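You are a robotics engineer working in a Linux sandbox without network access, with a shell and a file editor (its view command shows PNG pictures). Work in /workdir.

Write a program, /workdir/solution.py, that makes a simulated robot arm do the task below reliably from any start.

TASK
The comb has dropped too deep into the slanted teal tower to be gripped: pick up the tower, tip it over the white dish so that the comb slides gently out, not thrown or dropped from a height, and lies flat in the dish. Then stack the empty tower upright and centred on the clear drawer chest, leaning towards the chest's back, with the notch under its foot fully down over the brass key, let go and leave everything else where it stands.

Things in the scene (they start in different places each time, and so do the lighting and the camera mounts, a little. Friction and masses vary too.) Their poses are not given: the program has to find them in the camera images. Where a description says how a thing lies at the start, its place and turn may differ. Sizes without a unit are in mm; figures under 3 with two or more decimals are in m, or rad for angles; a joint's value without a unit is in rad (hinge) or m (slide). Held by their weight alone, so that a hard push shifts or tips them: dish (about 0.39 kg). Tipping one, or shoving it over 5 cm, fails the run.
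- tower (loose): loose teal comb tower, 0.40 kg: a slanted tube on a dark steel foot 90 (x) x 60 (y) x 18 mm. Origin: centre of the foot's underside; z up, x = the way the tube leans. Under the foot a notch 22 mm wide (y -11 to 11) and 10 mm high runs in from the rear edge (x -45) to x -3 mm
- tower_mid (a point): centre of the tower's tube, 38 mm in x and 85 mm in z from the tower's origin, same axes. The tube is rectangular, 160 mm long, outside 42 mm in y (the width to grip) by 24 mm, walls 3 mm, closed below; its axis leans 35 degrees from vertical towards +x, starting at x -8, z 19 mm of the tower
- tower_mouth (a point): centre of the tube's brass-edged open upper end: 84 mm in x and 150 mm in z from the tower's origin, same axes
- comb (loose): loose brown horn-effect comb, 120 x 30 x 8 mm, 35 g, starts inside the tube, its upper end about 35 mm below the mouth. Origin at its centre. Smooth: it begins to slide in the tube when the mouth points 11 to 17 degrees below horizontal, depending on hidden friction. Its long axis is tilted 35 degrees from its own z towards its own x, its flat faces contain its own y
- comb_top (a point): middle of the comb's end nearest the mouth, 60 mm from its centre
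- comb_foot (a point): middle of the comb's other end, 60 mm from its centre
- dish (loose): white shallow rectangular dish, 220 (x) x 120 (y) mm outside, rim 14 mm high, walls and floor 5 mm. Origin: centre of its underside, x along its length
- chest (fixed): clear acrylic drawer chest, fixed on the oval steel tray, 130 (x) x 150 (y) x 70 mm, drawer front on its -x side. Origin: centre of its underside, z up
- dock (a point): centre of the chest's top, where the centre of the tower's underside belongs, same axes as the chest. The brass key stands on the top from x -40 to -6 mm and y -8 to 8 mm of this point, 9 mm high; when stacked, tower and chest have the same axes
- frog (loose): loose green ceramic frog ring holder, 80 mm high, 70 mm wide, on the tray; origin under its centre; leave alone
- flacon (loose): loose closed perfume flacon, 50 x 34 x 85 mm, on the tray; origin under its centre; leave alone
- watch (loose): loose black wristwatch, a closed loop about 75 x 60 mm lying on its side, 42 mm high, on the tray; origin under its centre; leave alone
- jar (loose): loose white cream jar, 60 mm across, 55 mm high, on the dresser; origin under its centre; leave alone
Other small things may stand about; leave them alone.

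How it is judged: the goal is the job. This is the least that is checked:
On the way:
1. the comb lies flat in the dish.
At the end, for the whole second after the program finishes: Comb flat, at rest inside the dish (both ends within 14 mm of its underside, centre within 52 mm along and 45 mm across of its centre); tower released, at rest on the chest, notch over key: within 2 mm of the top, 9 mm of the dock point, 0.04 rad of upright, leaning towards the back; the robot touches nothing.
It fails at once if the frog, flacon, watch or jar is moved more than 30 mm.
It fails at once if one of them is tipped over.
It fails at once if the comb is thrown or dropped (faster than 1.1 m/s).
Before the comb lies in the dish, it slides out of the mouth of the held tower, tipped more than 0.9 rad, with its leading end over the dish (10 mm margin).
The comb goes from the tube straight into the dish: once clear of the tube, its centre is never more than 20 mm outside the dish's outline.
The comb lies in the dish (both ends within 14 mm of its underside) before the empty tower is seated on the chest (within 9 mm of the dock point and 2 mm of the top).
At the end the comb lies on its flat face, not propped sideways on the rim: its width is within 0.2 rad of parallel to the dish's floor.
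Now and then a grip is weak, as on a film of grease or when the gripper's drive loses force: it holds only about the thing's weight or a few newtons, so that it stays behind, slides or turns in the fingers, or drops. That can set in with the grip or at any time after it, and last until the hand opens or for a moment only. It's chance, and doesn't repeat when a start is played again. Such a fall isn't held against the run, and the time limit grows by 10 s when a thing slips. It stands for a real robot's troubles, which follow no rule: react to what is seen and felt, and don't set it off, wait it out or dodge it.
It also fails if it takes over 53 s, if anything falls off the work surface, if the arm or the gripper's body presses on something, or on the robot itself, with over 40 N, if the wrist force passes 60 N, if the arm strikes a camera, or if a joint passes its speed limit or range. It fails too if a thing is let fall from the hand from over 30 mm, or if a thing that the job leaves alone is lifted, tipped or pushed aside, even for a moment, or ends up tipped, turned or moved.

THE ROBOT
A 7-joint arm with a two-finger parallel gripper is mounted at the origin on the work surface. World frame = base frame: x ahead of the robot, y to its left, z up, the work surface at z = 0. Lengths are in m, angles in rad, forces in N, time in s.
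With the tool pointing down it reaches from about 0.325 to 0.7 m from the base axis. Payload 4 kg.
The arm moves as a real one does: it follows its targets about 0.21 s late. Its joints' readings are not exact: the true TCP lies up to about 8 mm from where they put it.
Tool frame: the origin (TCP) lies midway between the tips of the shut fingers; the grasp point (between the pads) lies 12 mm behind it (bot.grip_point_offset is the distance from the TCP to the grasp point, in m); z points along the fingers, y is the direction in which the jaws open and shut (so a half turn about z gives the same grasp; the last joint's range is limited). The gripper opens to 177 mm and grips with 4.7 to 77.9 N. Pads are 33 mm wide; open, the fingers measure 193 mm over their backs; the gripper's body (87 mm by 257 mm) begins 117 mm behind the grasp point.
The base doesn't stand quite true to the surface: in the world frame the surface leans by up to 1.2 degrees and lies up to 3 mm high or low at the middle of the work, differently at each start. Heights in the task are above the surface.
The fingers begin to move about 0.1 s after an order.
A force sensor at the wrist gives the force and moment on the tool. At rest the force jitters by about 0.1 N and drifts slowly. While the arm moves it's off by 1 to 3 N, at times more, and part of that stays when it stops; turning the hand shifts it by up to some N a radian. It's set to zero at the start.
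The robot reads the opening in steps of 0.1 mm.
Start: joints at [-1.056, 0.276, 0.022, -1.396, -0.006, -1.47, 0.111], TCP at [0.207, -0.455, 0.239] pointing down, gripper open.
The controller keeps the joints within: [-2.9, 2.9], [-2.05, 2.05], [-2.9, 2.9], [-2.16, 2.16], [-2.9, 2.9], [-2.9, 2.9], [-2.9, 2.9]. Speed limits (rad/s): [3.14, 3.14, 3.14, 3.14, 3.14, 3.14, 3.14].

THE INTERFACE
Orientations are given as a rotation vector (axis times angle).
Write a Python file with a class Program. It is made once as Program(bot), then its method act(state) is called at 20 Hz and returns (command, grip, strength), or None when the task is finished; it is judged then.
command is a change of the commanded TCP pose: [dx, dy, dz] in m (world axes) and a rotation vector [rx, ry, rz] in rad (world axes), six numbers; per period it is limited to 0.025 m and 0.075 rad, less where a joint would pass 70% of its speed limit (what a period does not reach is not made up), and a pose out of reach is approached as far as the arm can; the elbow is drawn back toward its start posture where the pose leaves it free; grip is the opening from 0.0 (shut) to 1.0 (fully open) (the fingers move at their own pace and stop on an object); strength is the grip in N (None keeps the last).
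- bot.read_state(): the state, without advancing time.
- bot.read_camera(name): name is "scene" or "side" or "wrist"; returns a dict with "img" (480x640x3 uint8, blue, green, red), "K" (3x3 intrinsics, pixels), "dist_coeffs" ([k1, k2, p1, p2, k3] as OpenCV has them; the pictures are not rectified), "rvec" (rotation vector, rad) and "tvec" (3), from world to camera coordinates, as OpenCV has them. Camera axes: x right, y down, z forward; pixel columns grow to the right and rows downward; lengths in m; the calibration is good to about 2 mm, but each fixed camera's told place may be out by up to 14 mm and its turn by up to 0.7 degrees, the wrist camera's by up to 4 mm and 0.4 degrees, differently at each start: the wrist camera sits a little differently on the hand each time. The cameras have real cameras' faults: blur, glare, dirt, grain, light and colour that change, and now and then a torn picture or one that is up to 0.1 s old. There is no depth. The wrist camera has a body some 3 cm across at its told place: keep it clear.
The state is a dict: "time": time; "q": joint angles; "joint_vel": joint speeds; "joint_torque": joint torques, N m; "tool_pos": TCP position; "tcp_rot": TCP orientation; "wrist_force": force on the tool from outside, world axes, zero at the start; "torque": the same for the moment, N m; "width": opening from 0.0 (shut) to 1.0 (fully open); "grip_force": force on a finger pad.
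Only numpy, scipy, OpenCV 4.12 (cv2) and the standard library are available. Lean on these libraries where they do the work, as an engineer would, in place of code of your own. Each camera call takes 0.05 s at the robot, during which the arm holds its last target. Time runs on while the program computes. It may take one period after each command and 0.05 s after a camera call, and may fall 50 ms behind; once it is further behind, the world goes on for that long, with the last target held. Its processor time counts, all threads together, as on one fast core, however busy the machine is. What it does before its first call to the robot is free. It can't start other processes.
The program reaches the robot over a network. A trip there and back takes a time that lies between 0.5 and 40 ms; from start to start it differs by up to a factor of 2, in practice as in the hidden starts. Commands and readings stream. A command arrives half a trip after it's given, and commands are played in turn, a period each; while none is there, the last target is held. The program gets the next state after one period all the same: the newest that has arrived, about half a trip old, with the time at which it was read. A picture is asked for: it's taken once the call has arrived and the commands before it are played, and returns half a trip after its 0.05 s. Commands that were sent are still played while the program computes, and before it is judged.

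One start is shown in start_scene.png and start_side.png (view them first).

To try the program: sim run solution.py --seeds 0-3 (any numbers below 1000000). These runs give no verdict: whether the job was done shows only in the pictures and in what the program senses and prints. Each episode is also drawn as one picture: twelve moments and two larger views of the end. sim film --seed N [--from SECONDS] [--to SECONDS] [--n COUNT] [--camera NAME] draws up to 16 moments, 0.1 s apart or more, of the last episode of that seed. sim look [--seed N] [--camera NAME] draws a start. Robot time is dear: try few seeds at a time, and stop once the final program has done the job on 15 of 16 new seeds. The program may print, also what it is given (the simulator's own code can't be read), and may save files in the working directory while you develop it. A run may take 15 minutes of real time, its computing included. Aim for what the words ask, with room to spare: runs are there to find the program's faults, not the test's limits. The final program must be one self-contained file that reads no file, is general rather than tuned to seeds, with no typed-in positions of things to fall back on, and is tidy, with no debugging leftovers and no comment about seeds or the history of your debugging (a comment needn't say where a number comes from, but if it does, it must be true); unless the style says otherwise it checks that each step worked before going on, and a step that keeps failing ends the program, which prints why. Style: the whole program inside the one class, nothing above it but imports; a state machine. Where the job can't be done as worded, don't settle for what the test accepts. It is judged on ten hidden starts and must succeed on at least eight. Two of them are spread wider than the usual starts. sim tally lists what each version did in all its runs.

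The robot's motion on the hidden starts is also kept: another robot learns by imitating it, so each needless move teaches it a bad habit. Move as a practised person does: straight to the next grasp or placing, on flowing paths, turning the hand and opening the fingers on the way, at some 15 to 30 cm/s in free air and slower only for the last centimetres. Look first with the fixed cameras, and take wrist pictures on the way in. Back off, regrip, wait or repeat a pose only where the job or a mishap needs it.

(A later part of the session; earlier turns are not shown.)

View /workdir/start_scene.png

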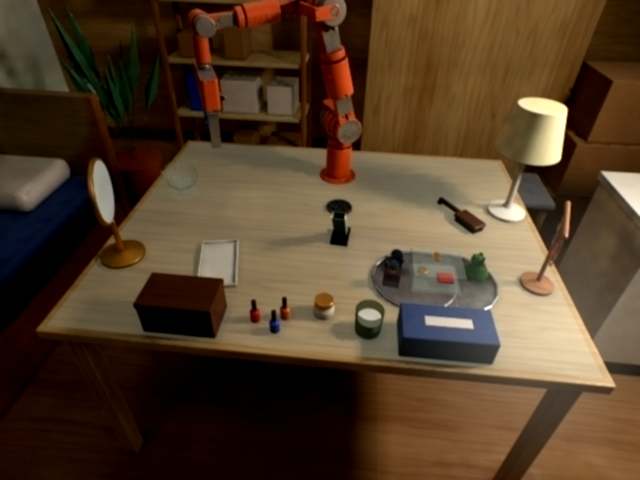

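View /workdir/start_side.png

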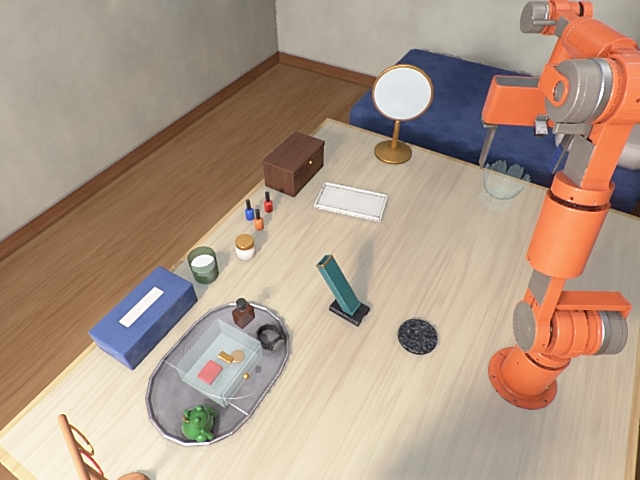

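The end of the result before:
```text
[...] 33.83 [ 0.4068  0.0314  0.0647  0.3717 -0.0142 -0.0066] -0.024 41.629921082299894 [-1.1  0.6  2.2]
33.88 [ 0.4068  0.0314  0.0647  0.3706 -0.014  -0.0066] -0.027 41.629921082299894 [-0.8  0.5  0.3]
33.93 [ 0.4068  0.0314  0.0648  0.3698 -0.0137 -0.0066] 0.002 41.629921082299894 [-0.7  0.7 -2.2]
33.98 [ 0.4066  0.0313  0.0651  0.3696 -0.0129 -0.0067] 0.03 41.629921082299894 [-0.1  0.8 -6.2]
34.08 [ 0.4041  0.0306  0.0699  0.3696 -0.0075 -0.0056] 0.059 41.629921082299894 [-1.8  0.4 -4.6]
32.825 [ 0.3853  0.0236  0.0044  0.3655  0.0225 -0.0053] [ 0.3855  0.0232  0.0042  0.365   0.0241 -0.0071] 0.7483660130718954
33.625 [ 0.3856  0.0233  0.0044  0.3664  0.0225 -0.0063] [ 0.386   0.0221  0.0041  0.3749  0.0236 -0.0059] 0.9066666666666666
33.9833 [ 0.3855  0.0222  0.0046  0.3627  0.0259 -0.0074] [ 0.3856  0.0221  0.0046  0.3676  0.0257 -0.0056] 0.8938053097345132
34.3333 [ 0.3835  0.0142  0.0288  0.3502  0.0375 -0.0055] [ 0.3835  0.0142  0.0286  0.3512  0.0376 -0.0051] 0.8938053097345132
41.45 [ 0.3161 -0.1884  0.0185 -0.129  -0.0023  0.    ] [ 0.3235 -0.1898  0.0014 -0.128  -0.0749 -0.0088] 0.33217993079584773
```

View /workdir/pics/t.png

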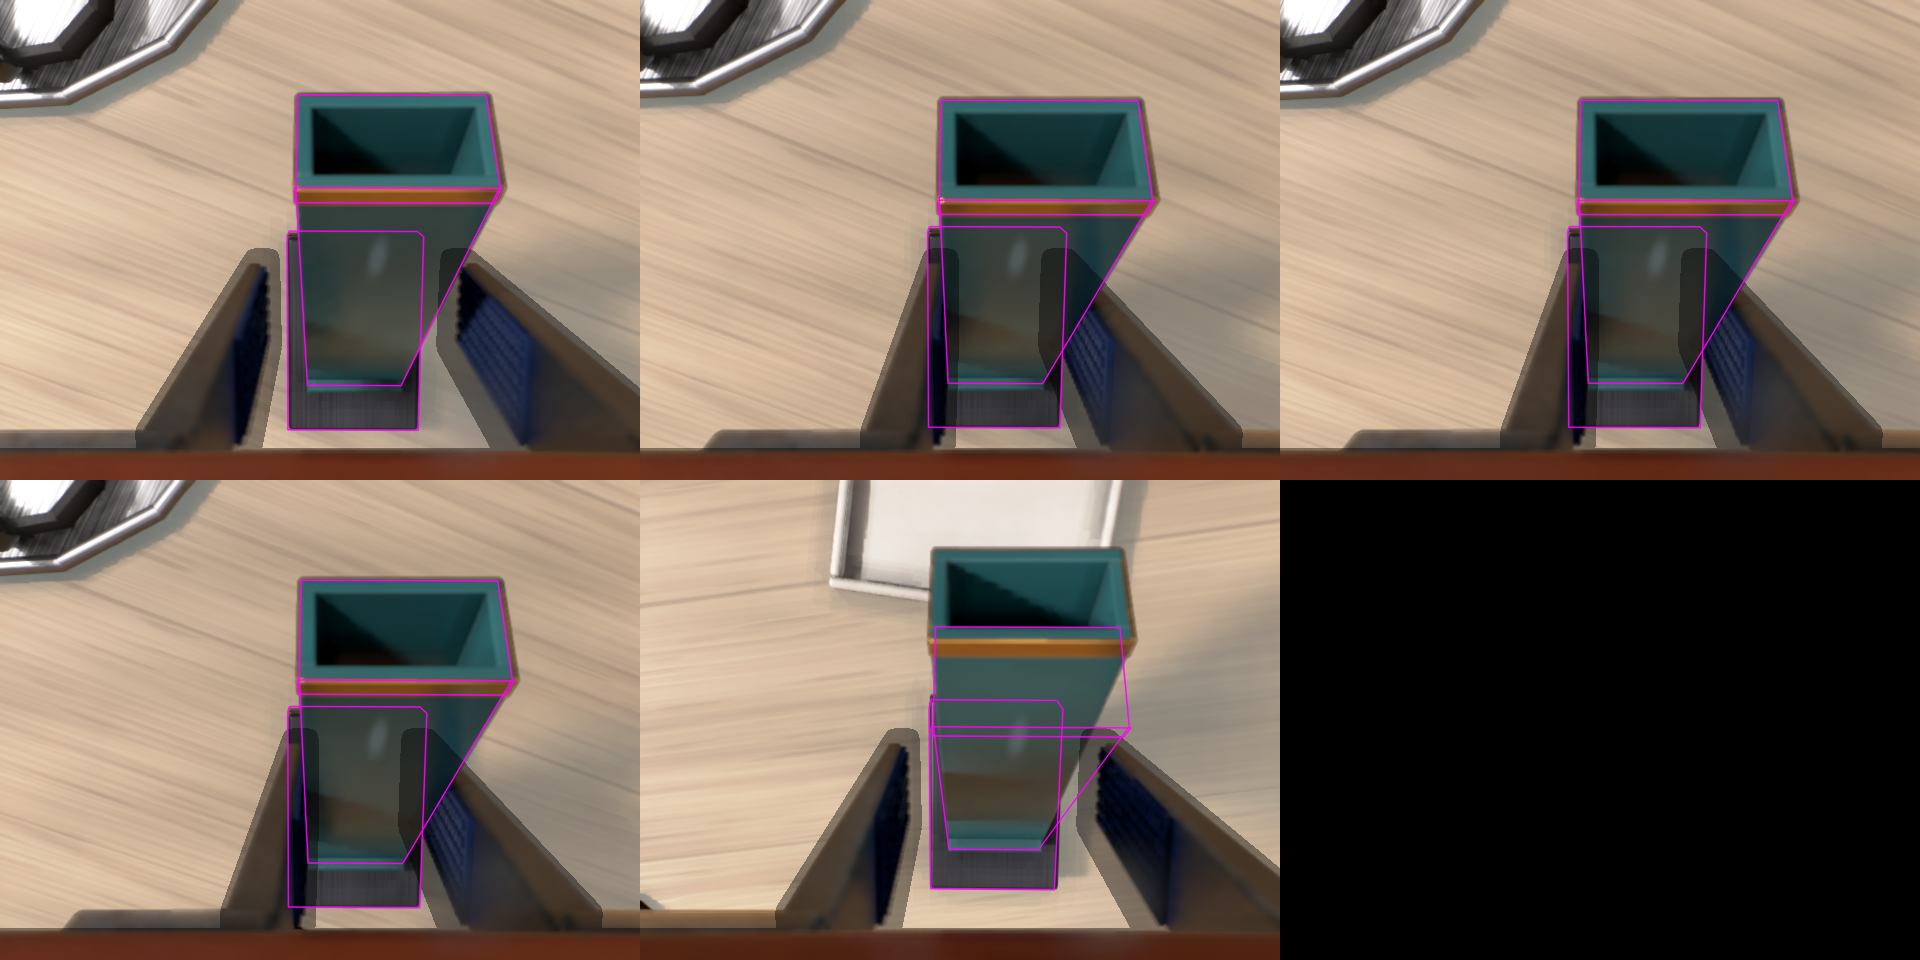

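```bash
cd /workdir && wc -l solution.py && sed -n 1,520p solution.py
```

```bash
cd /workdir && sed -n 521,1010p solution.py
```

```text
1003 solution.py
import itertools
from collections import deque

import cv2
import numpy as np
from scipy.spatial.transform import Rotation


class Program:
    """Tips the comb out of the tower into the dish, then seats the tower on the chest.

    The states run survey, approach, grip, carry, pour, bring, seat, release. A slip or a bump leads to
    set_down, regrip or search, and from there back to approach. Each state is a generator that yields one
    command per period and returns the next state.

    Poses are 4x4 matrices. The hand's frame has its origin at the grasp point, x towards the wrist camera
    and z up the fingers.
    """

    class Mishap(Exception):
        """The tower slipped or was lost, or the hand bumped into something."""

    # The arm and the gripper.
    PERIOD = 0.05
    LAG = 0.26                      # from giving a command to reading its effect
    SHOULDER = np.array([0.0, 0.0, 0.234])
    WRIST = 0.377                   # from the grasp point to the wrist joint
    REACH = (0.408, 0.808)          # usable distance of the wrist joint from the shoulder
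    REACH_SLACK = 0.004
    FULL_OPENING = 0.177
    OPENING = 0.076
    STRENGTH = 65.0
    FAST, TURN = 0.28, 0.9          # m/s and rad/s in free air
    LOOK_INTERVAL = 0.33            # between wrist pictures, each of which holds up the commands briefly

    # The tower, in its own frame.
    LEAN = np.radians(35)
    TUBE_START = np.array([-0.008, 0.0, 0.019])
    TUBE_LENGTH = 0.160
    TUBE_WIDTH = 0.042
    TUBE_THICKNESS = 0.024

    # The job.
    POUR_PITCH = np.radians(77)     # the mouth then points 22 degrees down
    POUR_HEIGHT = 0.035             # of the mouth's centre above the dresser
    DRAW_BACK = 0.065               # frees the comb's tail if it is still in the mouth
    SEAT_TRIES = ((0.0005, 0.0), (0.004, 0.004), (0.004, -0.004), (0.004, 0.008), (0.004, -0.008))
    STRAY_SPREAD = (0.02, 0.02, 0.02, 0.08, 0.08, 0.1)    # how well a fallen tower's pose is guessed
    MAX_GRIPS = 6
    MAX_EMPTY_POURS = 2

    # Blue, green, red weights that make a part brighter than its surroundings.
    TEAL, BRASS, RED = (0, 1, -1), (-1, 0.8, 0.2), (0, -1, 1)
    DARK, BRIGHT, WHITE = (-0.3, -0.3, -0.4), (0.6, 0.3, 0.1), (1, 0, -1)

    # The area searched for things (x from, x to, y from, y to) and the cell size of its plan views.
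    AREA = (0.18, 0.85, -0.62, 0.62)
    CELL = 0.004

    def __init__(self, bot):
        cv2.setNumThreads(1)
        self.bot = bot
        self.build_models()
        self.tool_to_hand = self.pose((0, 0, -bot.grip_point_offset), roll=np.pi)
        self.opening = self.FULL_OPENING
        self.tower = self.dish = self.dock = None
        self.hold = None            # the tower in the hand's frame, while it is held
        self.tracker = None         # what the current state does with wrist pictures taken on the way
        self.look_interval = np.inf
        self.guarding = False       # whether slips and bumps interrupt the current state
        self.table = 0.0            # the dresser's height under the tower
        self.side_error = None      # what the wrist camera corrects in the side camera's positions
        self.grips = self.empty_pours = self.slack_periods = 0
        self.restaged = self.has_poured = False
        self.comb_seen = np.zeros(self.dish_floor.shape[:2], bool)
        self.last_look = -np.inf
        self.machine = self.run()

    def act(self, state):
        self.state = state
        self.hand = self.from_vectors(state["tool_pos"], state["tcp_rot"]) @ self.tool_to_hand
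        self.gap = state["width"] * self.FULL_OPENING
        command = next(self.machine, None)
        if command is None:
            return None
        return command, self.opening / self.FULL_OPENING, self.STRENGTH

    def run(self):
        self.halt()
        self.history = deque([(self.state["time"], self.lead)], maxlen=12)
        self.error = np.zeros(6)
        state = self.survey
        while state:
            print(f"{self.state['time']:5.1f} s  {state.__name__}")
            self.tracker, self.look_interval = None, self.LOOK_INTERVAL
            self.guarding = state not in (self.set_down, self.regrip, self.search, self.stand_up)
            try:
                state = yield from state()
            except self.Mishap as mishap:
                print("Mishap:", mishap)
                self.halt(self.history[-1][1] + self.error if self.is_free() else None)
                state = self.set_down if self.hold is not None and self.gripping() else self.search

    @staticmethod
    def give_up(reason):
        print("Giving up:", reason)

    # ---------------------------------------------------------------- states

    def survey(self):
        """Finds the tower, the dish, the chest and the free part of the dresser with the fixed cameras."""
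        self.lens = self.make_view(self.bot.read_camera("wrist"))
        self.mount = self.lens["camera"] @ self.hand
        missing = {"tower": (self.find_tower, self.tower_model), "dish": (self.find_dish, self.dish_outline),
                   "dock": (self.find_dock, self.chest_model)}
        for camera in ("side", "side", "side", "scene"):
            view = self.look(camera)
            for name, (find, model) in list(missing.items()):
                found = [self.fit(model, guess, (0.02, 0.02, 1e-3, 1e-3, 1e-3, 0.2), [view], (6, 4, 3, 2))
                         for guess in find(view)]
                pose, agreement = max(found, key=lambda pair: pair[1], default=(None, 0))
                if agreement > 0.55:
                    setattr(self, name, pose)
                    del missing[name]
            if not missing:
                self.map_free_space(self.look("scene"))
                return self.approach
            yield from self.pause(0.1)
        return self.give_up("could not find the " + " or the ".join(missing))

    def approach(self):
        """Brings the open fingers round the tube, correcting the tower's pose from the wrist on the way."""
        if self.grips >= self.MAX_GRIPS:
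            return self.give_up("the tower has been gripped too often without finishing")
        if self.on_side(self.tower):
            self.plan_side_grasp()
        else:
            self.plan()
        rough, sightings = self.tower, []
        spread = (0.02, 0.02, 0.01, 0.015, 0.015, 0.1) if rough[2, 2] > 0.999 else self.STRAY_SPREAD

        def track(view):
            pose, agreement = self.fit_tower(view, rough, spread, (45, 20, 8, 4, 3), start=self.tower)
            if agreement > 0.55:
                self.tower = pose
                sightings.append(pose)

        def overhead():
            return np.hypot(*(self.hand - above(0)())[:2, 3]) < 0.10

        def above(height):
            return lambda: self.pose((0, 0, height)) @ self.tower @ self.grasp

        self.opening = self.OPENING
        hand = np.linalg.inv(self.tower) @ self.hand
        if np.linalg.norm(hand[:3, 3]) > 0.17 or abs(hand[1, 3]) > 0.01 or hand[1, 1] < 0.995 or self.on_side(self.tower):
            yield from self.move(above(0.13), until=overhead)
            self.tracker = track
            yield from self.move(above(0.13))
            yield from self.move(above(0.03), 0.15)
            if not sightings:
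                self.grips += 1
                raise self.Mishap("the wrist camera does not see the tower where it was expected")
        yield from self.move(above(0.0), 0.09)
        self.tracker = None
        yield from self.arrive(above(0.0), 0.005)
        if self.side_error is None:
            self.side_error = self.pose((self.tower - rough)[:3, 3])
            self.dish, self.dock = self.side_error @ self.dish, self.side_error @ self.dock
            self.table = self.tower[2, 3]
        return self.stand_up if self.on_side(self.tower) else self.grip

    def grip(self):
        """Closes on the tube, measures how the tower sits in the hand and lifts it."""
        if not (yield from self.close_on(self.TUBE_WIDTH)):
            return self.regrip
        expected = np.linalg.inv(self.hand) @ self.tower
        hold, agreement = self.fit_hold(self.look("wrist"), expected, (20, 8, 3))
        self.take_hold(hold if agreement > 0.4 else expected)
        self.shifted_in_hand = False

        # A tower that lay tipped is raised at the mouth as it is lifted, so that the comb stays inside.
        pitch = self.coordinates(self.hand @ self.hold)[4]
        lifted = self.pose((0, 0, 0.035)) @ self.hand @ self.pose(pitch=-pitch / 2)
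        yield from self.move(lambda: lifted, 0.15)
        if self.has_poured and not self.comb_in_dish() and pitch < 0.3:
            self.seek_comb(self.look("scene"))
        if self.comb_in_dish():
            return self.bring if self.reachable(self.dock) else self.set_down
        return self.carry if self.restaged or self.reachable(self.tipped(self.skew, self.POUR_PITCH)) else self.restage

    def restage(self):
        """Stands the tower further out, where it can be gripped at the tilt that a distant dish calls for."""
        self.restaged = True
        spot = self.free_spot(self.hand @ self.hold, self.grasp_for(np.radians(32)))
        yield from self.stand_at(spot)
        return self.regrip

    def carry(self):
        """Takes the tower to the dish, tipping it on the way to just short of where the comb slides."""
        rough, views = self.dish, deque(maxlen=4)

        def track(view):
            if self.match_outline(view, self.rim_model, self.dish, 2)[1] > 25:
                views.append(view)
                pose, agreement = self.fit(self.rim_model, rough, (0.008, 0.008, 0.004, 0.008, 0.008, 0.02),
                                           views, (26, 12, 5), start=self.dish)
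                if agreement > 0.4:
                    self.dish = pose

        self.tracker = track
        yield from self.move(lambda: self.holding(self.tipped(self.skew, 0.50, lift=0.030)))
        if self.comb_in_dish():
            return self.bring
        yield from self.move(lambda: self.holding(self.tipped(self.skew, 0.85, lift=0.014)))
        yield from self.move(lambda: self.holding(self.tipped(self.skew, 1.08, lift=0.005)), turn=0.6)
        return self.pour

    def pour(self):
        """Tips slowly, the mouth just above the dish's floor, then draws the tube back off the comb."""
        pitch = self.POUR_PITCH + np.radians(4) * self.empty_pours
        self.has_poured = True
        yield from self.move(lambda: self.holding(self.tipped(self.skew, 1.2, lift=0.002)), turn=0.25)
        yield from self.move(lambda: self.holding(self.tipped(self.skew, pitch)), turn=0.2)
        yield from self.pause(0.4)
        yield from self.move(lambda: self.holding(self.tipped(self.skew, pitch, self.DRAW_BACK, 0.008)), 0.11)
        yield from self.move(lambda: self.holding(self.tipped(self.skew, 0.85, 0.04, 0.07)))
        return self.bring if self.reachable(self.dock) else self.set_down

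    def bring(self):
        """Takes the tower over the chest, seeing the comb in the dish and then the key on the way."""
        rough, views = self.dock, deque(maxlen=5)
        side = self.dish_side()

        def track(view):
            if self.match_outline(view, self.chest_model, self.dock, 2)[1] > 70:
                pose, agreement = self.fit(self.chest_model, rough, (0.01, 0.01, 0.005, 0.012, 0.012, 0.04),
                                           [*views, view], (24, 10, 4, 3), start=self.dock)
                if agreement > 0.4:
                    self.dock = pose
                    views.append(view)

        self.tracker = track
        yield from self.move(lambda: self.holding(self.short_of_dock(0.12, 0.20 * side)))
        if not self.comb_in_dish():
            self.seek_comb(self.look("scene"))
        if not self.comb_in_dish():
            self.empty_pours += 1
            if self.empty_pours > self.MAX_EMPTY_POURS:
                return self.give_up("the comb is not seen in the dish")
            return self.carry
        yield from self.move(lambda: self.holding(self.short_of_dock(0.10, 0.15 * side)), 0.22)
        self.look_interval = 0.18
        yield from self.move(lambda: self.holding(self.short_of_dock(0.06, 0.08 * side)), 0.17)
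        yield from self.move(lambda: self.holding(self.dock @ self.pose((self.SEAT_TRIES[0][0], 0, 0.04))), 0.17)
        return self.seat

    def seat(self):
        """Lowers the notch over the key. A touch that comes too high is on the key: it then tries beside."""
        untried, touches = deque(self.SEAT_TRIES), {}
        offset = untried.popleft()

        def at(height):
            return lambda: self.holding(self.dock @ self.pose((*offset, height)))

        while True:
            yield from self.move(at(0.022), 0.08)
            yield from self.move(at(0.016), 0.03)
            yield from self.arrive(at(0.016), 0.0015, axes=2)
            yield from self.lower(at(-0.012), 0.02)
            height = touches[offset] = (np.linalg.inv(self.dock) @ self.hand @ self.hold)[2, 3]
            if height < max(0.0045, max(touches.values()) - 0.005):
                return self.release
            yield from self.move(at(height + 0.008), 0.05)
            lowest = min(touches, key=touches.get)
            if touches[lowest] < height - 0.005:
                offset = lowest
            elif untried:
                offset = untried.popleft()
            else:
                return self.give_up("the notch does not go down over the key")

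    def release(self):
        """Lets go, rises clear of the tower and checks that it stands seated."""
        yield from self.let_go()
        clear = self.pose((0, 0, 0.11)) @ self.hand
        yield from self.move(lambda: clear, 0.2)
        yield from self.arrive(lambda: clear, 0.01)
        if not self.sight_tower(self.look("wrist"), self.tower):
            return self.search
        if not self.seated():
            print("The tower does not stand seated.")
            return self.approach
        print("Done: the comb lies in the dish and the tower stands on the chest.")
        return None

    def set_down(self):
        """Stands the tower on the nearest free spot, or on the chest if it is there, to grip it anew."""
        yield from self.pause(0.25)
        if not self.gripping():
            return self.search
        known = self.locate_in_hand(self.look("wrist"))
        tower = self.hand @ self.hold
        from_dock = self.apply(np.linalg.inv(self.dock), tower[:3, 3])
        if self.comb_in_dish() and np.hypot(*from_dock[:2]) < 0.11:
            yield from self.stand_at(self.dock @ self.pose((self.SEAT_TRIES[0][0], 0, 0)))
        elif not known or self.apply(tower, self.foot)[:, 2].min() > self.table + 0.008:
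            yield from self.stand_at(self.free_spot(tower, np.linalg.inv(self.hold)))
        return self.regrip

    def regrip(self):
        """Opens the fingers where they are and looks how the tower stands between them."""
        yield from self.let_go()
        if not self.sight_tower(self.look("wrist"), self.tower):
            return self.search
        self.hold = np.linalg.inv(self.hand) @ self.tower if self.seated() else None
        return self.approach if self.hold is None else self.release

    def search(self):
        """Rises over where the tower was last seen and looks for it, however it has come to rest."""
        self.hold = None
        yield from self.let_go()
        risen = self.pose((0, 0, max(0.19 - self.hand[2, 3], 0.05))) @ self.hand
        yield from self.move(lambda: risen, 0.2)
        self.opening = self.FULL_OPENING
        lookout = self.pose((*self.apply(self.tower, self.on_tube((0, 0, 0.07)))[:2], 0.28), pitch=-0.15)
        yield from self.move(lambda: lookout)
        yield from self.pause(0.5)
        for camera, spread, reaches in (("wrist", self.STRAY_SPREAD, (40, 20, 8, 4, 3)),
                                        ("side", (0.01, 0.01, 0.01, 0.04, 0.04, 0.1), (6, 3, 2))):
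            tower = self.find_stray_tower(self.look(camera), spread, reaches)
            if tower is not None:
                self.tower = self.side_error @ tower if camera == "side" and self.side_error is not None else tower
                return self.approach
        return self.give_up("the tower is not found")

    def stand_up(self):
        """Takes a tower that lies on its side across the tube's thickness and stands it on its foot."""
        if not (yield from self.close_on(self.TUBE_THICKNESS)):
            return self.search
        self.hold = np.linalg.inv(self.hand) @ self.tower
        upright = self.pose(self.tower[:3, 3], np.clip(self.heading(self.tower), -0.6, 0.6))
        spot = self.free_spot(upright, np.linalg.inv(self.hold))
        lifted = self.pose((0, 0, 0.12)) @ self.hand
        yield from self.move(lambda: lifted, 0.2)
        yield from self.move(lambda: self.holding(self.pose((0, 0, 0.04)) @ spot))
        yield from self.arrive(lambda: self.holding(self.pose((0, 0, 0.025)) @ spot), 0.006)
        yield from self.lower(lambda: self.holding(self.pose((0, 0, -0.015)) @ spot), 0.02)
        yield from self.let_go()
        clear = self.hand @ self.pose((0, 0, 0.09))
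        yield from self.move(lambda: clear, 0.2)
        return self.search

    # ---------------------------------------------------------------- parts of states

    def close_on(self, width):
        """Shuts the fingers; returns whether they came to hold something of that width firmly."""
        self.grips += 1
        self.opening = 0.0
        for _ in range(20):
            yield from self.tick()
            if self.gripping(width) and self.firm():
                return True
        print("The fingers did not close firmly on the tube.")
        return False

    def stand_at(self, spot):
        """Turns the held tower upright over a spot and lowers it until it is felt to stand.

        It goes down quickly only as far as a picture shows that there is room under the foot.
        """
        def at(height):
            return lambda: self.holding(self.pose((0, 0, height)) @ spot)

        self.guarding = False
        tower = self.hand @ self.hold
        if np.hypot(*(tower - spot)[:2, 3]) > 0.012 or tower[2, 2] < 0.98:
            height = max(0.025, (self.hand - at(0)())[2, 3])
            raised = self.hand.copy()
            raised[2, 3] = at(height)()[2, 3]
            yield from self.move(lambda: raised)
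            yield from self.move(at(height))
            yield from self.arrive(at(height), 0.015)
        if self.gripping() and self.locate_in_hand(self.look("wrist")):
            height = np.clip((self.hand @ self.hold - spot)[2, 3], 0, 0.016)
            yield from self.move(at(height), 0.1)
            yield from self.arrive(at(height), 0.005)
        if self.gripping():
            yield from self.lower(at(-0.012), 0.02)

    def lower(self, target, speed):
        """Moves down until the wrist feels the tower's weight taken over, or the target is reached."""
        rest = self.state["wrist_force"][2]
        recent = deque(maxlen=2)

        def touching():
            recent.append(self.state["wrist_force"][2] - rest)
            return min(recent) > 3.0 or recent[-1] > 6.0

        self.look_interval = np.inf
        if not (yield from self.move(target, speed, until=touching)):
            yield from self.arrive(target, 0.002, until=touching)
        self.look_interval = self.LOOK_INTERVAL
        self.halt()

    def let_go(self):
        if self.hold is not None:
            self.tower = self.hand @ self.hold
        self.hold = None
        self.opening = self.OPENING
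        yield from self.pause(0.3)

    # ---------------------------------------------------------------- checks

    def gripping(self, width=TUBE_WIDTH):
        return abs(self.gap - width) < 0.003

    @staticmethod
    def on_side(tower):
        return abs(tower[2, 1]) > 0.7

    def firm(self):
        return self.state["grip_force"] > 0.8 * self.STRENGTH

    def is_free(self):
        return np.linalg.norm(self.state["wrist_force"]) < 30

    def comb_in_dish(self):
        """Whether a good part of the comb's face has been seen on the dish's floor."""
        return self.comb_seen.sum() * self.CELL ** 2 > 0.3 * 0.120 * 0.030

    def seated(self):
        x, y, z, yaw, pitch, roll = self.coordinates(np.linalg.inv(self.dock) @ self.tower)
        return self.comb_in_dish() and np.hypot(x, y) < 0.010 and z < 0.007 and max(abs(pitch), abs(roll)) < 0.06 \
            and abs(yaw) < 0.15

    def sense(self):
        """Watches for bumps and slips, and hands the wrist pictures to the current state's tracker."""
        watching_hold = self.guarding and self.hold is not None
        if self.guarding and not self.is_free():
            raise self.Mishap("the hand bumped into something")
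        self.slack_periods = self.slack_periods + 1 if watching_hold and not self.firm() else 0
        if watching_hold and (not self.gripping() or self.slack_periods > 2):
            raise self.Mishap("the grip gave way")
        if self.state["time"] - self.last_look < self.look_interval or not (watching_hold or self.tracker):
            return
        view = self.look("wrist")
        if watching_hold:
            self.check_hold(view)
            view = self.past_tower(view)
            if self.has_poured and (self.hand @ self.hold)[2, 2] > 0.6:
                self.note_comb(view, self.dish)
        if self.tracker:
            self.tracker(view)

    def take_hold(self, hold):
        self.hold = self.first_hold = hold
        self.holds = deque([self.coordinates(hold)], maxlen=7)
        self.doubts = 0

    def fit_hold(self, view, hold, reaches, pitch_spread=0.003):
        """The tower in the hand's frame. One picture tells its pitch poorly, so that is normally held."""
        spread = (0.02, 0.003, 0.02, 0.004, pitch_spread, 0.006)
        tower, agreement = self.fit(self.tower_model, view["hand"] @ hold, spread, [view], reaches)
        return np.linalg.inv(view["hand"]) @ tower, agreement

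    def check_hold(self, view):
        """Refines the hold. One small shift is taken in stride; any other, or a tower twice unseen, is a slip."""
        def moved(hold):
            ends = self.on_tube([(-0.012, 0, 0), (-0.012, 0, self.TUBE_LENGTH)])
            then, now = (self.project(view, self.apply(view["hand"] @ h, ends)) for h in (self.first_hold, hold))
            return np.abs(now - then).max()

        hold, agreement = self.fit_hold(view, self.first_hold, (28, 8, 3))
        if agreement > 0.45 and moved(hold) < 20:
            self.doubts = 0
            self.holds.append(self.coordinates(hold))
            median = np.median(self.holds, axis=0)
            self.hold = self.pose(median[:3], *median[3:])
            self.tower = view["hand"] @ self.hold
            return
        self.last_look = -np.inf
        self.doubts += 1
        hold, agreement = self.fit_hold(view, self.first_hold, (40, 15, 6, 3), pitch_spread=0.1)
        if agreement > 0.55 and moved(hold) < 45 and self.firm() and not self.shifted_in_hand:
            self.take_hold(hold)
            self.shifted_in_hand = True
        elif agreement > 0.55 and moved(hold) >= 20 or self.doubts > 1:
            raise self.Mishap("the tower slipped in the fingers")

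    def locate_in_hand(self, view):
        """Measures the hold anew, wherever the tower has turned or slid to; returns whether it could."""
        axis = self.on_tube((0, 0, 1)) - self.TUBE_START
        starts = [self.pose(pitch=pitch) @ self.hold @ self.pose(-slide * axis)
                  for pitch in (0, -0.3, 0.3, -0.6, -0.9, -1.2) for slide in (0, 0.025, 0.05)]
        found = []
        for start in starts:
            found.append(self.fit_hold(view, start, (50, 25, 10, 4), pitch_spread=0.2))
            if found[-1][1] > 0.8:
                break
        hold, agreement = max(found, key=lambda pair: pair[1])
        if agreement > 0.5:
            self.take_hold(hold)
        return agreement > 0.5

    def fit_tower(self, view, prior, spread, reaches, start=None):
        model = self.side_on_model if self.on_side(prior) else self.tower_model
        return self.fit(model, prior, spread, [view], reaches, start)

    def sight_tower(self, view, expected):
        """Updates the pose of the released tower from a wrist picture; returns whether it was seen."""
        level = self.pose(expected[:3, 3], self.heading(expected))
        reaches = (40, 20, 8, 4, 3)
        tower, agreement = self.fit_tower(view, level, (0.02, 0.02, 0.02, 0.008, 0.008, 0.2), reaches)
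        tilted = self.fit_tower(view, expected, self.STRAY_SPREAD, reaches)
        if tilted[1] > agreement + 0.1:
            tower, agreement = tilted
        if agreement > 0.55:
            self.tower = tower
        return agreement > 0.55
```

```text

    def seek_comb(self, view):
        """Looks for the comb with a fixed camera, placing the dish in its picture first."""
        dish, _ = self.fit(self.dish_outline, self.dish, (0.01, 0.01, 1e-3, 1e-3, 1e-3, 0.02), [view], (10, 5, 3))
        self.note_comb(view, dish, border=3)

    def note_comb(self, view, dish, border=1):
        """Marks the cells of the dish's floor on which the picture shows the comb's brown."""
        pixels = self.project(view, self.apply(dish, self.dish_floor))
        seen = self.unhidden(view["hidden"], pixels.reshape(-1, 2)).reshape(pixels.shape[:2])
        seen[:border] = seen[-border:] = seen[:, :border] = seen[:, -border:] = False
        if seen.mean() > 0.3:
            blue, _, red = cv2.split(self.sample(view["img"], pixels) + 10)
            warmth = np.log(red / blue)
            brown = seen & (warmth > np.percentile(warmth[seen], 25) + 0.2)
            self.comb_seen |= cv2.morphologyEx(brown.astype(np.uint8), cv2.MORPH_OPEN, np.ones((3, 3))) > 0

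    # ---------------------------------------------------------------- planning

    def grasp_for(self, tilt):
        """The hand in the tower's frame: near the centre of mass, the brass band in the camera's view."""
        return self.pose(self.on_tube((0, 0, 0.050 + 0.03 * max(tilt - 0.3, 0))), pitch=-tilt)

    def holding(self, tower):
        """The hand's pose that puts the held tower at the given one."""
        return tower @ np.linalg.inv(self.hold)

    def resting(self, level, pitch=0.0, roll=0.0):
        """The tower, turned, with the lowest corner of its foot on a level."""
        turned = self.pose(pitch=pitch, roll=roll)
        return self.pose((0, 0, level - self.apply(turned, self.foot)[:, 2].min())) @ turned

    def tipped(self, skew, pitch, back=0.0, lift=0.0):
        """The tower over the dish's near end: turned by skew from its length, as low as the foot allows."""
        tower = self.resting(0.012, pitch)
        mouth = self.apply(tower, self.on_tube((0, 0, self.TUBE_LENGTH)))
        shift = (-0.020 - back - mouth[0], 0, max(self.POUR_HEIGHT - mouth[2], 0) + lift)
        return self.dish @ self.pose((-0.025, 0, 0), skew) @ self.pose(shift) @ tower

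    def dish_side(self):
        return np.sign((self.dish - self.dock)[:3, 3] @ self.dock[:3, 1])

    def short_of_dock(self, before, beside):
        """The tower where the wrist camera sees the key past it, clear above the things on the tray."""
        return self.dock @ self.pose((-before, beside, 0.050))

    def reach_margin(self, wrists):
        """How far wrist positions lie inside the arm's reach."""
        distance = np.linalg.norm(wrists - self.SHOULDER, axis=-1)
        return np.minimum(distance - self.REACH[0], self.REACH[1] - distance)

    def wrist_of(self, hand):
        return hand[:3, 3] + self.WRIST * hand[:3, 2]

    def reachable(self, tower):
        return self.reach_margin(self.wrist_of(self.holding(tower))) > -2 * self.REACH_SLACK

    def plan(self):
        """Chooses the grasp's tilt and the direction of pouring that get furthest with one grip.

        Among those it prefers room in the arm's reach, free space for the foot and pouring along the dish.
        """
        tilts = np.radians(np.arange(-6, 36, 2))
        wrists = [self.wrist_of(self.grasp_for(tilt)) for tilt in tilts]
        key_view = self.reach_margin(self.apply(self.short_of_dock(0.08, 0.11 * self.dish_side()), wrists))
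        tilt_cost = 0.01 * (tilts - 0.35) ** 2 + 0.1 * np.maximum(-key_view, 0)
        best = -np.inf
        for skew in np.linspace(-0.48, 0.48, 13):
            pour = [] if self.comb_in_dish() else [self.tipped(skew, self.POUR_PITCH)]
            stages = [self.tower, *pour, self.dock]
            margins = np.minimum.accumulate([self.reach_margin(self.apply(tower, wrists)) for tower in stages])
            reached = (margins > -self.REACH_SLACK).sum(0)
            margin = margins[np.maximum(reached - 1, 0), np.arange(len(tilts))]
            track = [self.tipped(skew, 1.08), self.tipped(skew, self.POUR_PITCH, self.DRAW_BACK)]
            room = self.free_space(np.array([tower[:3, 3] for tower in track])).min()
            crowding = 0 if self.comb_in_dish() else max(0.065 - room, 0) + 1.5 * (room < 0.04)
            merit = reached + np.minimum(margin, 0.035) - 0.06 * skew ** 2 - crowding - tilt_cost
            if merit.max() > best:
                best, self.grasp, self.skew = merit.max(), self.grasp_for(tilts[merit.argmax()]), skew

    def plan_side_grasp(self):
        """For a tower on its side: the hand leans towards the mouth, so that it stays above when stood up."""
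        up = np.sign(self.tower[2, 1])
        tube = self.pose(self.on_tube((0, 0.010 * up, 0.110)), pitch=self.LEAN) @ self.pose(yaw=up * np.pi / 2)
        grasps = [tube @ self.pose(pitch=np.pi / 2 - lean) @ self.pose(yaw=flip)
                  for lean in np.radians((50, 40, 30)) for flip in (0, np.pi)]
        hands = [self.tower @ grasp for grasp in grasps]
        merits = [min(self.reach_margin(self.wrist_of(hand)), 0.01) - (hand[0, 0] < 0) for hand in hands]
        self.grasp = grasps[np.argmax(merits)]

    def map_free_space(self, view):
        """Maps the distance from the dish, from the tray and from dark things other than the tower."""
        dark = self.tower_colours(view)[1]
        for corners, _ in self.tower_model:
            self.draw(dark, view, self.apply(self.tower, corners), value=0, margin=12)
        taken = cv2.morphologyEx((self.plan_view(dict(view, img=dark), 0.01) > 0.5).astype(np.uint8),
                                 cv2.MORPH_OPEN, np.ones((3, 3))) > 0
        cells = self.plan_cells(0.0)
        on_dish = np.abs(self.apply(np.linalg.inv(self.dish), cells)[..., :2] / (0.11, 0.06)).max(2) < 1
        on_tray = np.linalg.norm(self.apply(np.linalg.inv(self.dock), cells)[..., :2] / (0.15, 0.2), axis=2) < 1
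        free = ~(taken | on_dish | on_tray)
        self.clearance = cv2.distanceTransform(free.astype(np.uint8), cv2.DIST_L2, 3) * self.CELL

    def free_space(self, points):
        cells = (points[:, :2] - (self.AREA[0], self.AREA[2])) / self.CELL
        return self.sample(self.clearance, cells[None, :, ::-1])[0]

    def free_spot(self, tower, grasp):
        """The nearest place where the tower can stand free, within reach of the given grasp."""
        upright = self.pose(yaw=self.heading(tower))
        spots = self.plan_cells(self.table, stride=2).reshape(-1, 3)
        margin = self.reach_margin(spots + self.wrist_of(upright @ grasp))
        cost = np.linalg.norm(spots - tower[:3, 3] * (1, 1, 0), axis=1)
        cost += 10 * np.maximum(0.07 - self.free_space(spots), 0) + 10 * np.maximum(0.005 - margin, 0)
        return self.pose(spots[cost.argmin()]) @ upright

    # ---------------------------------------------------------------- motion

    def halt(self, place=None):
        """Drops the path ahead and stops at the given coordinates, or where the hand is now."""
        self.lead = self.coordinates(self.hand) if place is None else place
        self.trail = deque([self.lead] * 9, maxlen=9)

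    def within_reach(self, hand):
        """The pose, shifted level towards or away from the base if the arm could not take it."""
        offset = self.wrist_of(hand) - self.SHOULDER
        slack = 2 * self.REACH_SLACK
        distance = np.clip(np.linalg.norm(offset), self.REACH[0] - slack, self.REACH[1] + slack)
        scale = np.sqrt(max(distance ** 2 - offset[2] ** 2, 0.01)) / np.linalg.norm(offset[:2])
        return self.pose(np.r_[offset[:2] * (scale - 1), 0]) @ hand

    def command(self):
        """One period's command: follows the lead point, smoothed, and takes up the arm's lasting error."""
        now = self.state["time"]
        times, sent = (np.array(column) for column in zip(*self.history))
        due = np.array([np.interp(now - self.LAG, times, column) for column in sent.T])
        error = self.coordinates(self.hand) - due - self.error
        travel = np.ptp(sent, axis=0)
        doubt = 0.1 * np.repeat([np.linalg.norm(travel[:3]) + self.WRIST * np.linalg.norm(travel[3:]),
                                 np.linalg.norm(travel[3:])], 3)
        self.error += 0.1 * (error - np.clip(error, -doubt, doubt))

        self.trail.append(self.lead)
        aim = np.average(self.trail, axis=0, weights=(1, 2, 3, 4, 4, 4, 3, 2, 1))
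        change = self.coordinates(self.within_reach(self.pose(aim[:3], *aim[3:]))) - self.error - sent[-1]
        change /= max(1.0, np.linalg.norm(change[:3]) / 0.018, np.abs(change[3:]).sum() / 0.074)
        self.history.append((now, sent[-1] + change))
        old, new = (self.pose(c[:3], *c[3:]) @ np.linalg.inv(self.tool_to_hand) for c in (sent[-1], sent[-1] + change))
        return np.r_[new[:3, 3] - old[:3, 3], cv2.Rodrigues(new[:3, :3] @ old[:3, :3].T)[0][:, 0]]

    def tick(self):
        yield self.command()
        self.sense()

    def pause(self, seconds):
        for _ in range(round(seconds / self.PERIOD)):
            yield from self.tick()

    def move(self, target, speed=FAST, turn=TURN, until=None):
        """Leads the hand to target(), asked anew each period. Returns True if until() cut the move short.

        It does not wait for the arm, so moves that follow each other blend.
        """
        while True:
            way = self.coordinates(target()) - self.lead
            periods = max(np.linalg.norm(way[:3]) / speed, np.linalg.norm(way[3:]) / turn) / self.PERIOD
            self.lead = self.lead + way / max(np.ceil(periods), 1)
            yield from self.tick()
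            if until and until():
                return True
            if periods <= 1:
                return False

    def arrive(self, target, tolerance, axes=3, until=None):
        """Holds the target until the hand is there along the first so many axes, for 1.5 s at most."""
        for _ in range(30):
            miss = self.coordinates(self.hand) - self.coordinates(target())
            if np.linalg.norm(miss[:axes]) < tolerance and np.linalg.norm(miss[3:]) < 0.02 + 2 * tolerance:
                break
            if (yield from self.move(target, until=until)):
                break

    # ---------------------------------------------------------------- geometry

    @staticmethod
    def pose(position=(0, 0, 0), yaw=0.0, pitch=0.0, roll=0.0):
        matrix = np.eye(4)
        matrix[:3, :3] = Rotation.from_euler("ZYX", [yaw, pitch, roll]).as_matrix()
        matrix[:3, 3] = position
        return matrix

    @staticmethod
    def coordinates(pose):
        """x, y, z, yaw, pitch and roll."""
        return np.r_[pose[:3, 3], Rotation.from_matrix(pose[:3, :3]).as_euler("ZYX")]

    @staticmethod
    def from_vectors(position, rotvec):
        matrix = np.eye(4)
        matrix[:3, :3] = cv2.Rodrigues(np.asarray(rotvec, float))[0]
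        matrix[:3, 3] = np.ravel(position)
        return matrix

    @staticmethod
    def apply(pose, points):
        return np.asarray(points) @ pose[:3, :3].T + pose[:3, 3]

    def heading(self, pose):
        """Yaw of a pose, however far it is pitched or else rolled."""
        return np.arctan2(pose[1, 0], pose[0, 0]) if self.on_side(pose) else np.arctan2(-pose[0, 1], pose[1, 1])

    @staticmethod
    def box(*ranges):
        return np.array(list(itertools.product(*ranges)), float)

    def on_tube(self, points):
        """Tube coordinates (across its thickness, across its width, along it) to the tower's frame."""
        return self.apply(self.pose(self.TUBE_START, pitch=self.LEAN), points)

    def build_models(self):
        """A model is a list of convex parts (corner points, colour weights), the nearer parts first."""
        band = self.on_tube(self.box((-0.0123,), (-0.0213, 0.0213), (0.154, self.TUBE_LENGTH)))
        root = self.on_tube(self.box((-0.012, 0.012), (-0.021, 0.021), (0.0,)))
        root[:, 2] = np.maximum(root[:, 2], 0.018)
        root = np.vstack([root, self.box((-0.022,), (-0.021, 0.021), (0.018, 0.022))])
        tube, up_to_band = (np.vstack([root, self.on_tube(self.box((-0.012, 0.012), (-0.021, 0.021), (length,)))])
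                            for length in (self.TUBE_LENGTH, 0.154))
        self.foot = self.box((-0.045, 0.045), (-0.030, 0.030), (0.0, 0.018))
        self.tower_model = [(band, self.BRASS), (tube, self.TEAL), (self.foot, self.DARK)]
        self.side_on_model = [(up_to_band, self.TEAL), (self.foot, self.DARK)]

        # The acrylic hardly shows, so the chest is known by the key and by the pad and the coin in its drawer.
        key = self.box((-0.0393, -0.0067), (-0.0073, 0.0073), (0.0, 0.0083))
        pad = self.box((-0.0094, 0.0294), (0.0056, 0.0544), (-0.054, -0.0465))
        coin = np.array([(-0.020 + 0.016 * np.cos(a), -0.035 + 0.016 * np.sin(a), z)
                         for a in np.arange(16) * np.pi / 8 for z in (-0.051, -0.049)])
        self.chest_model = [(key, self.BRASS), (pad, self.RED), (coin, self.BRASS)]

        # From afar the dish is a white patch; from close by its rim is a bright line between two shaded ones.
        self.dish_outline = [(self.box((-0.110, 0.110), (-0.060, 0.060), (0.0, 0.0135)), self.WHITE)]
        self.rim_model = [(self.box((-0.105, 0.105), (-0.055, 0.055), (0.0135,)), self.DARK),
                          (self.box((-0.110, 0.110), (-0.060, 0.060), (0.0135,)), self.BRIGHT)]

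        # Where the comb is looked for. Things behind the dish can hide its far end from the scene camera.
        along, across = np.arange(-24, 16) * self.CELL, np.arange(-12, 13) * self.CELL
        self.dish_floor = self.box(along, across, (0.011,)).reshape(len(along), len(across), 3)

    # ---------------------------------------------------------------- pictures

    def make_view(self, shot):
        return {"img": shot["img"].astype(np.float32), "K": np.asarray(shot["K"], float),
                "dist": np.asarray(shot["dist_coeffs"], float),
                "camera": self.from_vectors(shot["tvec"], shot["rvec"]),
                "hidden": np.zeros(shot["img"].shape[:2], np.uint8)}

    def look(self, name):
        """A picture; the wrist camera's also carries the hand's pose and a mask of what the hand hides."""
        view = self.make_view(self.bot.read_camera(name))
        if name == "wrist":
            self.last_look = self.state["time"]
            view["hand"] = np.linalg.inv(view["camera"]) @ self.mount
            view["hidden"][448:] = 1
            inner = self.gap / 2 - 0.001
            finger = np.vstack([self.box((-0.018, 0.018), (inner, inner + 0.006), (-0.014,)),
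                                self.box((-0.018, 0.018), (inner, inner + 0.012), (0.115,))])
            for side in (-1, 1):
                self.draw(view["hidden"], view, self.apply(view["hand"], finger * (1, side, 1)), margin=10)
        return view

    def past_tower(self, view):
        """The same view with the held tower masked out as well."""
        hidden = view["hidden"].copy()
        for corners, _ in self.tower_model:
            self.draw(hidden, view, self.apply(view["hand"] @ self.hold, corners), margin=6)
        return dict(view, hidden=hidden)

    def project(self, view, points):
        """Pixels of world points; the lenses' tangential distortion is too small to matter."""
        local = self.apply(view["camera"], points)
        xy = local[..., :2] / np.maximum(local[..., 2:], 0.01)
        r2 = np.minimum((xy ** 2).sum(-1, keepdims=True), 1.0)
        k1, k2, _, _, k3 = view["dist"]
        return xy * (1 + r2 * (k1 + r2 * (k2 + r2 * k3))) * np.diag(view["K"])[:2] + view["K"][:2, 2]

    @staticmethod
    def sample(image, pixels, border=cv2.BORDER_REPLICATE):
        return cv2.remap(image, pixels.astype(np.float32), None, cv2.INTER_LINEAR, borderMode=border)

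    @staticmethod
    def unhidden(hidden, pixels):
        """Which of the pixels lie in the picture and outside the mask."""
        seen = (pixels > 3).all(1) & (pixels < np.array(hidden.shape[::-1]) - 4).all(1)
        seen[seen] = hidden[tuple(pixels[seen, ::-1].astype(int).T)] == 0
        return seen

    def draw(self, mask, view, points, value=1, margin=1):
        """Fills the silhouette of a convex solid, grown by a margin in pixels."""
        hull = cv2.convexHull(np.round(self.project(view, points)).astype(np.int32))
        cv2.fillConvexPoly(mask, hull, value)
        cv2.polylines(mask, [hull], True, value, 2 * margin)

    def plan_cells(self, height, stride=1):
        """World points of a plan view's cells, rows along x and columns along y."""
        x0, x1, y0, y1 = self.AREA
        x, y = np.meshgrid(np.arange(x0, x1, stride * self.CELL), np.arange(y0, y1, stride * self.CELL), indexing="ij")
        return np.dstack([x, y, np.full_like(x, height)])

    def plan_view(self, view, height, border=cv2.BORDER_REPLICATE):
        """The picture redrawn from above for a level plane."""
        return self.sample(view["img"], self.project(view, self.plan_cells(height)), border)

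    def cell_position(self, row, column, height):
        return np.array([self.AREA[0] + row * self.CELL, self.AREA[2] + column * self.CELL, height])

    @staticmethod
    def shifted(image, rows, columns):
        """Each cell takes the value found at the given offset from it."""
        shift = np.float32([[1, 0, -columns], [0, 1, -rows]])
        return cv2.warpAffine(image, shift, image.shape[::-1], flags=cv2.INTER_NEAREST)

    # ---------------------------------------------------------------- finding things

    def tower_colours(self, view):
        """How teal and how dark each pixel is, from 0 to 1, judged against the dresser's top."""
        pixels = self.project(view, self.plan_cells(0.0, stride=3))
        on_table = self.unhidden(view["hidden"], pixels.reshape(-1, 2))
        table = np.median(self.sample(view["img"], pixels).reshape(-1, 3)[on_table], axis=0)
        blue, green, red = cv2.split(np.log((cv2.GaussianBlur(view["img"], (0, 0), 0.8) + 10) / (table + 10)))
        teal = np.minimum(green, blue) - red - 2 * np.maximum(np.abs(blue - green - 0.12) - 0.2, 0)
        seen = 1 - view["hidden"]
        return seen * np.clip((teal - 0.12) / 0.15, 0, 1), seen * np.clip((-0.5 - np.minimum(red, green)) / 0.3, 0, 1)

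    def find_tower(self, view, rest=np.eye(4), count=8):
        """Guesses of different yaw at which the resting tower's tube and foot cover teal and dark pixels."""
        middle = self.apply(rest, self.on_tube((0, 0, 0.085)))
        teal, dark = self.tower_colours(view)
        plan = self.plan_view(dict(view, img=teal * dark), middle[2], cv2.BORDER_CONSTANT)
        _, _, stats, centres = cv2.connectedComponentsWithStats((plan > 0.3).astype(np.uint8))
        tube = self.on_tube(self.box((-0.010, 0.010), (-0.018, 0.018), np.linspace(0.015, 0.15, 9)))
        foot = self.box(np.linspace(-0.04, 0.04, 5), (-0.026, 0.026), (0.012,))
        parts = [(tube, teal + 0.5 * dark - 0.6), (foot, dark - 0.5)]
        nudges = self.box(np.linspace(-0.024, 0.024, 9), np.linspace(-0.024, 0.024, 9), (0,))[:, None]
        centred = self.pose(-middle * (1, 1, 0)) @ rest
        scored = []
        for column, row in centres[1 + np.argsort(-stats[1:, cv2.CC_STAT_AREA])[:2]]:
            for yaw in np.radians(np.arange(-180, 180, 8)):
                tower = self.pose(self.cell_position(row, column, 0.0), yaw) @ centred
                score = 0
                for points, evidence in parts:
                    pixels = self.project(view, self.apply(tower, points) + nudges).astype(np.float32)
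                    area = cv2.contourArea(cv2.convexHull(pixels[0]))
                    score += self.sample(evidence, pixels, cv2.BORDER_CONSTANT).mean(1) * area
                scored.append((score.max(), self.pose(nudges[score.argmax(), 0]) @ tower))
        guesses = []
        for _, tower in sorted(scored, key=lambda pair: -pair[0]):
            if all(np.trace(tower[:3, :3].T @ other[:3, :3]) < 2.9 for other in guesses):
                guesses.append(tower)
        return guesses[:count]

    def find_stray_tower(self, view, spread, reaches):
        """Tries each way of resting: on the dresser, on the chest, on the mouth and on either side."""
        rests = [self.resting(self.table), self.resting(self.dock[2, 3]), self.resting(self.table, pitch=1.25),
                 self.resting(self.table, roll=1.62), self.resting(self.table, roll=-1.62)]
        best_agreement, best = 0.65, None
        for guess in [guess for rest in rests for guess in self.find_tower(view, rest, count=2)]:
            tower, agreement = self.fit_tower(view, guess, spread, reaches)
            rests_so = abs(tower[2, 3] - guess[2, 3]) < 0.02 and tower[2, :3] @ guess[2, :3] > 0.97
            foot_in_view = self.unhidden(view["hidden"], self.project(view, self.apply(tower, self.foot))).mean() > 0.4
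            if rests_so and foot_in_view and agreement > best_agreement:
                best_agreement, best = agreement, tower
        return best

    def find_dish(self, view):
        """The dish-sized rectangle with an edge on all four sides and a pale, even inside; x points outwards."""
        pale = np.log(self.plan_view(view, 0.012)[..., 0] + 20)
        pale -= np.median(pale)
        half_x, half_y = 0.108 / self.CELL, 0.058 / self.CELL
        inside = (int(1.5 * half_y), int(1.7 * half_x))
        rows, columns = pale.shape
        size = int(np.hypot(rows, columns))
        best_score, best = 0.0, []
        for degrees in range(-90, 90, 5):
            turn = cv2.getRotationMatrix2D((columns / 2, rows / 2), -degrees, 1.0)
            turn[:, 2] += (size - columns) / 2, (size - rows) / 2
            image = cv2.warpAffine(pale, turn, (size, size), borderValue=-2.0)
            ends = cv2.blur(np.minimum(np.abs(cv2.Sobel(image, -1, 0, 1)), 0.6), (int(1.8 * half_y), 3))
            sides = cv2.blur(np.minimum(np.abs(cv2.Sobel(image, -1, 1, 0)), 0.6), (3, int(1.8 * half_x)))
            score = np.minimum.reduce([self.shifted(ends, half_x, 0), self.shifted(ends, -half_x, 0),
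                                       self.shifted(sides, 0, half_y), self.shifted(sides, 0, -half_y)])
            score += 0.5 * np.minimum(cv2.blur(image, inside), 0.1) - cv2.blur(np.maximum(ends, sides), inside)
            _, peak, _, spot = cv2.minMaxLoc(score)
            if peak > best_score:
                column, row = cv2.invertAffineTransform(turn) @ (*spot, 1)
                best_score, best = peak, [self.pose(self.cell_position(row, column, 0.0), np.radians(degrees))]
        return best

    def find_dock(self, view):
        """The dock's pose at which the pad, the coin, the key and the knob all stand out from the tray."""
        height = 0.075
        marks = [((0.010, 0.030, -0.047), self.RED, 0.030), ((-0.020, -0.035, -0.049), self.BRASS, 0.020),
                 ((-0.023, 0.0, 0.007), self.BRASS, 0.014), ((-0.074, 0.0, -0.034), self.BRASS, 0.009)]
        maps = []
        for place, colour, size in marks:
            plan = self.plan_view(view, height + place[2])
            tint = plan @ np.float32(colour) / (plan.mean(2) + 30)
            spot = cv2.GaussianBlur(tint, (0, 0), 0.3 * size / self.CELL)
            around = (cv2.medianBlur(np.clip(128 + 200 * tint, 0, 255).astype(np.uint8), 21) - np.float32(128)) / 200
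            maps.append(np.sqrt(np.clip(spot - around, 0, 0.5)))
        best_score, best = 1.0, []
        for yaw in np.radians(np.arange(-180, 180, 6)):
            offsets = self.apply(self.pose(yaw=yaw), [mark[0] for mark in marks]) / self.CELL
            found = [self.shifted(strength, *offset[:2]) for strength, offset in zip(maps, offsets)]
            _, peak, _, (column, row) = cv2.minMaxLoc(cv2.blur(sum(found) + np.minimum.reduce(found[:3]), (3, 3)))
            if peak > best_score:
                best_score, best = peak, [self.pose(self.cell_position(row, column, height), yaw)]
        return best

    def match_outline(self, view, model, pose, reach):
        """Looks for the parts' outlines within reach pixels of where the pose puts them.

        Returns one row per match (model point, outward normal in the picture, pixel found) and the number of
        points looked for.
        """
        hidden = view["hidden"].copy()
        offsets = np.arange(-reach - 1, reach + 1.5, 0.5)
        matches, wanted = [np.zeros((0, 7))], 0
        for corners, colour in model:
            pixels = self.project(view, self.apply(pose, corners))
            start = cv2.convexHull(pixels.astype(np.float32), returnPoints=False)[:, 0]
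            end = np.roll(start, -1)
            along = pixels[end] - pixels[start]
            lengths = np.linalg.norm(along, axis=1)
            round_trip = np.cumsum(lengths)
            steps = np.arange(1.0, round_trip[-1], max(2.0, round_trip[-1] / 120))
            edge = np.searchsorted(round_trip, steps)
            share = 1 - (round_trip[edge] - steps) / lengths[edge]
            points = corners[start[edge]] + share[:, None] * (corners[end[edge]] - corners[start[edge]])
            normals = along[edge, ::-1] * (1, -1) / lengths[edge, None]
            spots = self.project(view, self.apply(pose, points))
            seen = self.unhidden(hidden, spots)
            self.draw(hidden, view, self.apply(pose, corners), margin=2)
            if not seen.any():
                continue
            points, normals, spots = points[seen], normals[seen], spots[seen]
            profile = self.sample(view["img"], spots[:, None] + offsets[:, None] * normals[:, None])
            fall = (profile[:, :-4] - profile[:, 4:]) @ np.float32(colour)
            peak = (fall * (1 - 0.3 * (offsets[2:-2] / reach) ** 2)).argmax(1)[:, None]
            top = np.take_along_axis(fall, peak, 1)
            weight = np.maximum(fall - 0.6 * top, 0) * (np.abs(np.arange(fall.shape[1]) - peak) < 6)
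            shift = weight @ offsets[2:-2] / (weight.sum(1) + 1e-9)
            clear = top[:, 0] > max(4.0, 0.25 * np.percentile(top, 80))
            matches.append(np.c_[points, normals, spots + shift[:, None] * normals][clear])
            wanted += len(points)
        return np.vstack(matches), wanted

    def fit(self, model, prior, spread, views, reaches, start=None):
        """Fits a pose to the outlines in the views, held to the prior by its spread (shift, turn; own axes).

        Each reach is one round of matching and one robust Gauss-Newton step. Returns the pose and the share
        of the outline that agrees with it.
        """
        pose = prior if start is None else start
        nudges = [self.from_vectors(step[:3], step[3:]) for step in 1e-5 * np.eye(6)]
        stiffness = 1 / np.square(spread)

        def misses(trial):
            return np.concatenate([((self.project(view, self.apply(trial, m[:, :3])) - m[:, 5:]) * m[:, 3:5]).sum(1)
                                   for view, (m, _) in zip(views, found)])

        for reach in reaches:
            found = [self.match_outline(view, model, pose, reach) for view in views]
            miss = misses(pose)
            slope = np.stack([(misses(pose @ nudge) - miss) / 1e-5 for nudge in nudges], 1)
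            away = np.linalg.inv(prior) @ pose
            away = np.r_[away[:3, 3], cv2.Rodrigues(away[:3, :3])[0][:, 0]]
            step = np.zeros(6)
            for scale in np.geomspace(reach, max(0.7, reach / 8), 6):
                weight = 0.3 / (1 + ((miss + slope @ step) / scale) ** 2) / max(scale, 1.0) ** 2
                step = -np.linalg.solve(slope.T * weight @ slope + np.diag(stiffness),
                                        slope.T * weight @ miss + stiffness * away)
            pose = pose @ self.from_vectors(step[:3], step[3:])
        agreeing = np.count_nonzero(np.abs(miss + slope @ step) < 1.5)
        return pose, agreeing / max(sum(wanted for _, wanted in found), 40)
```

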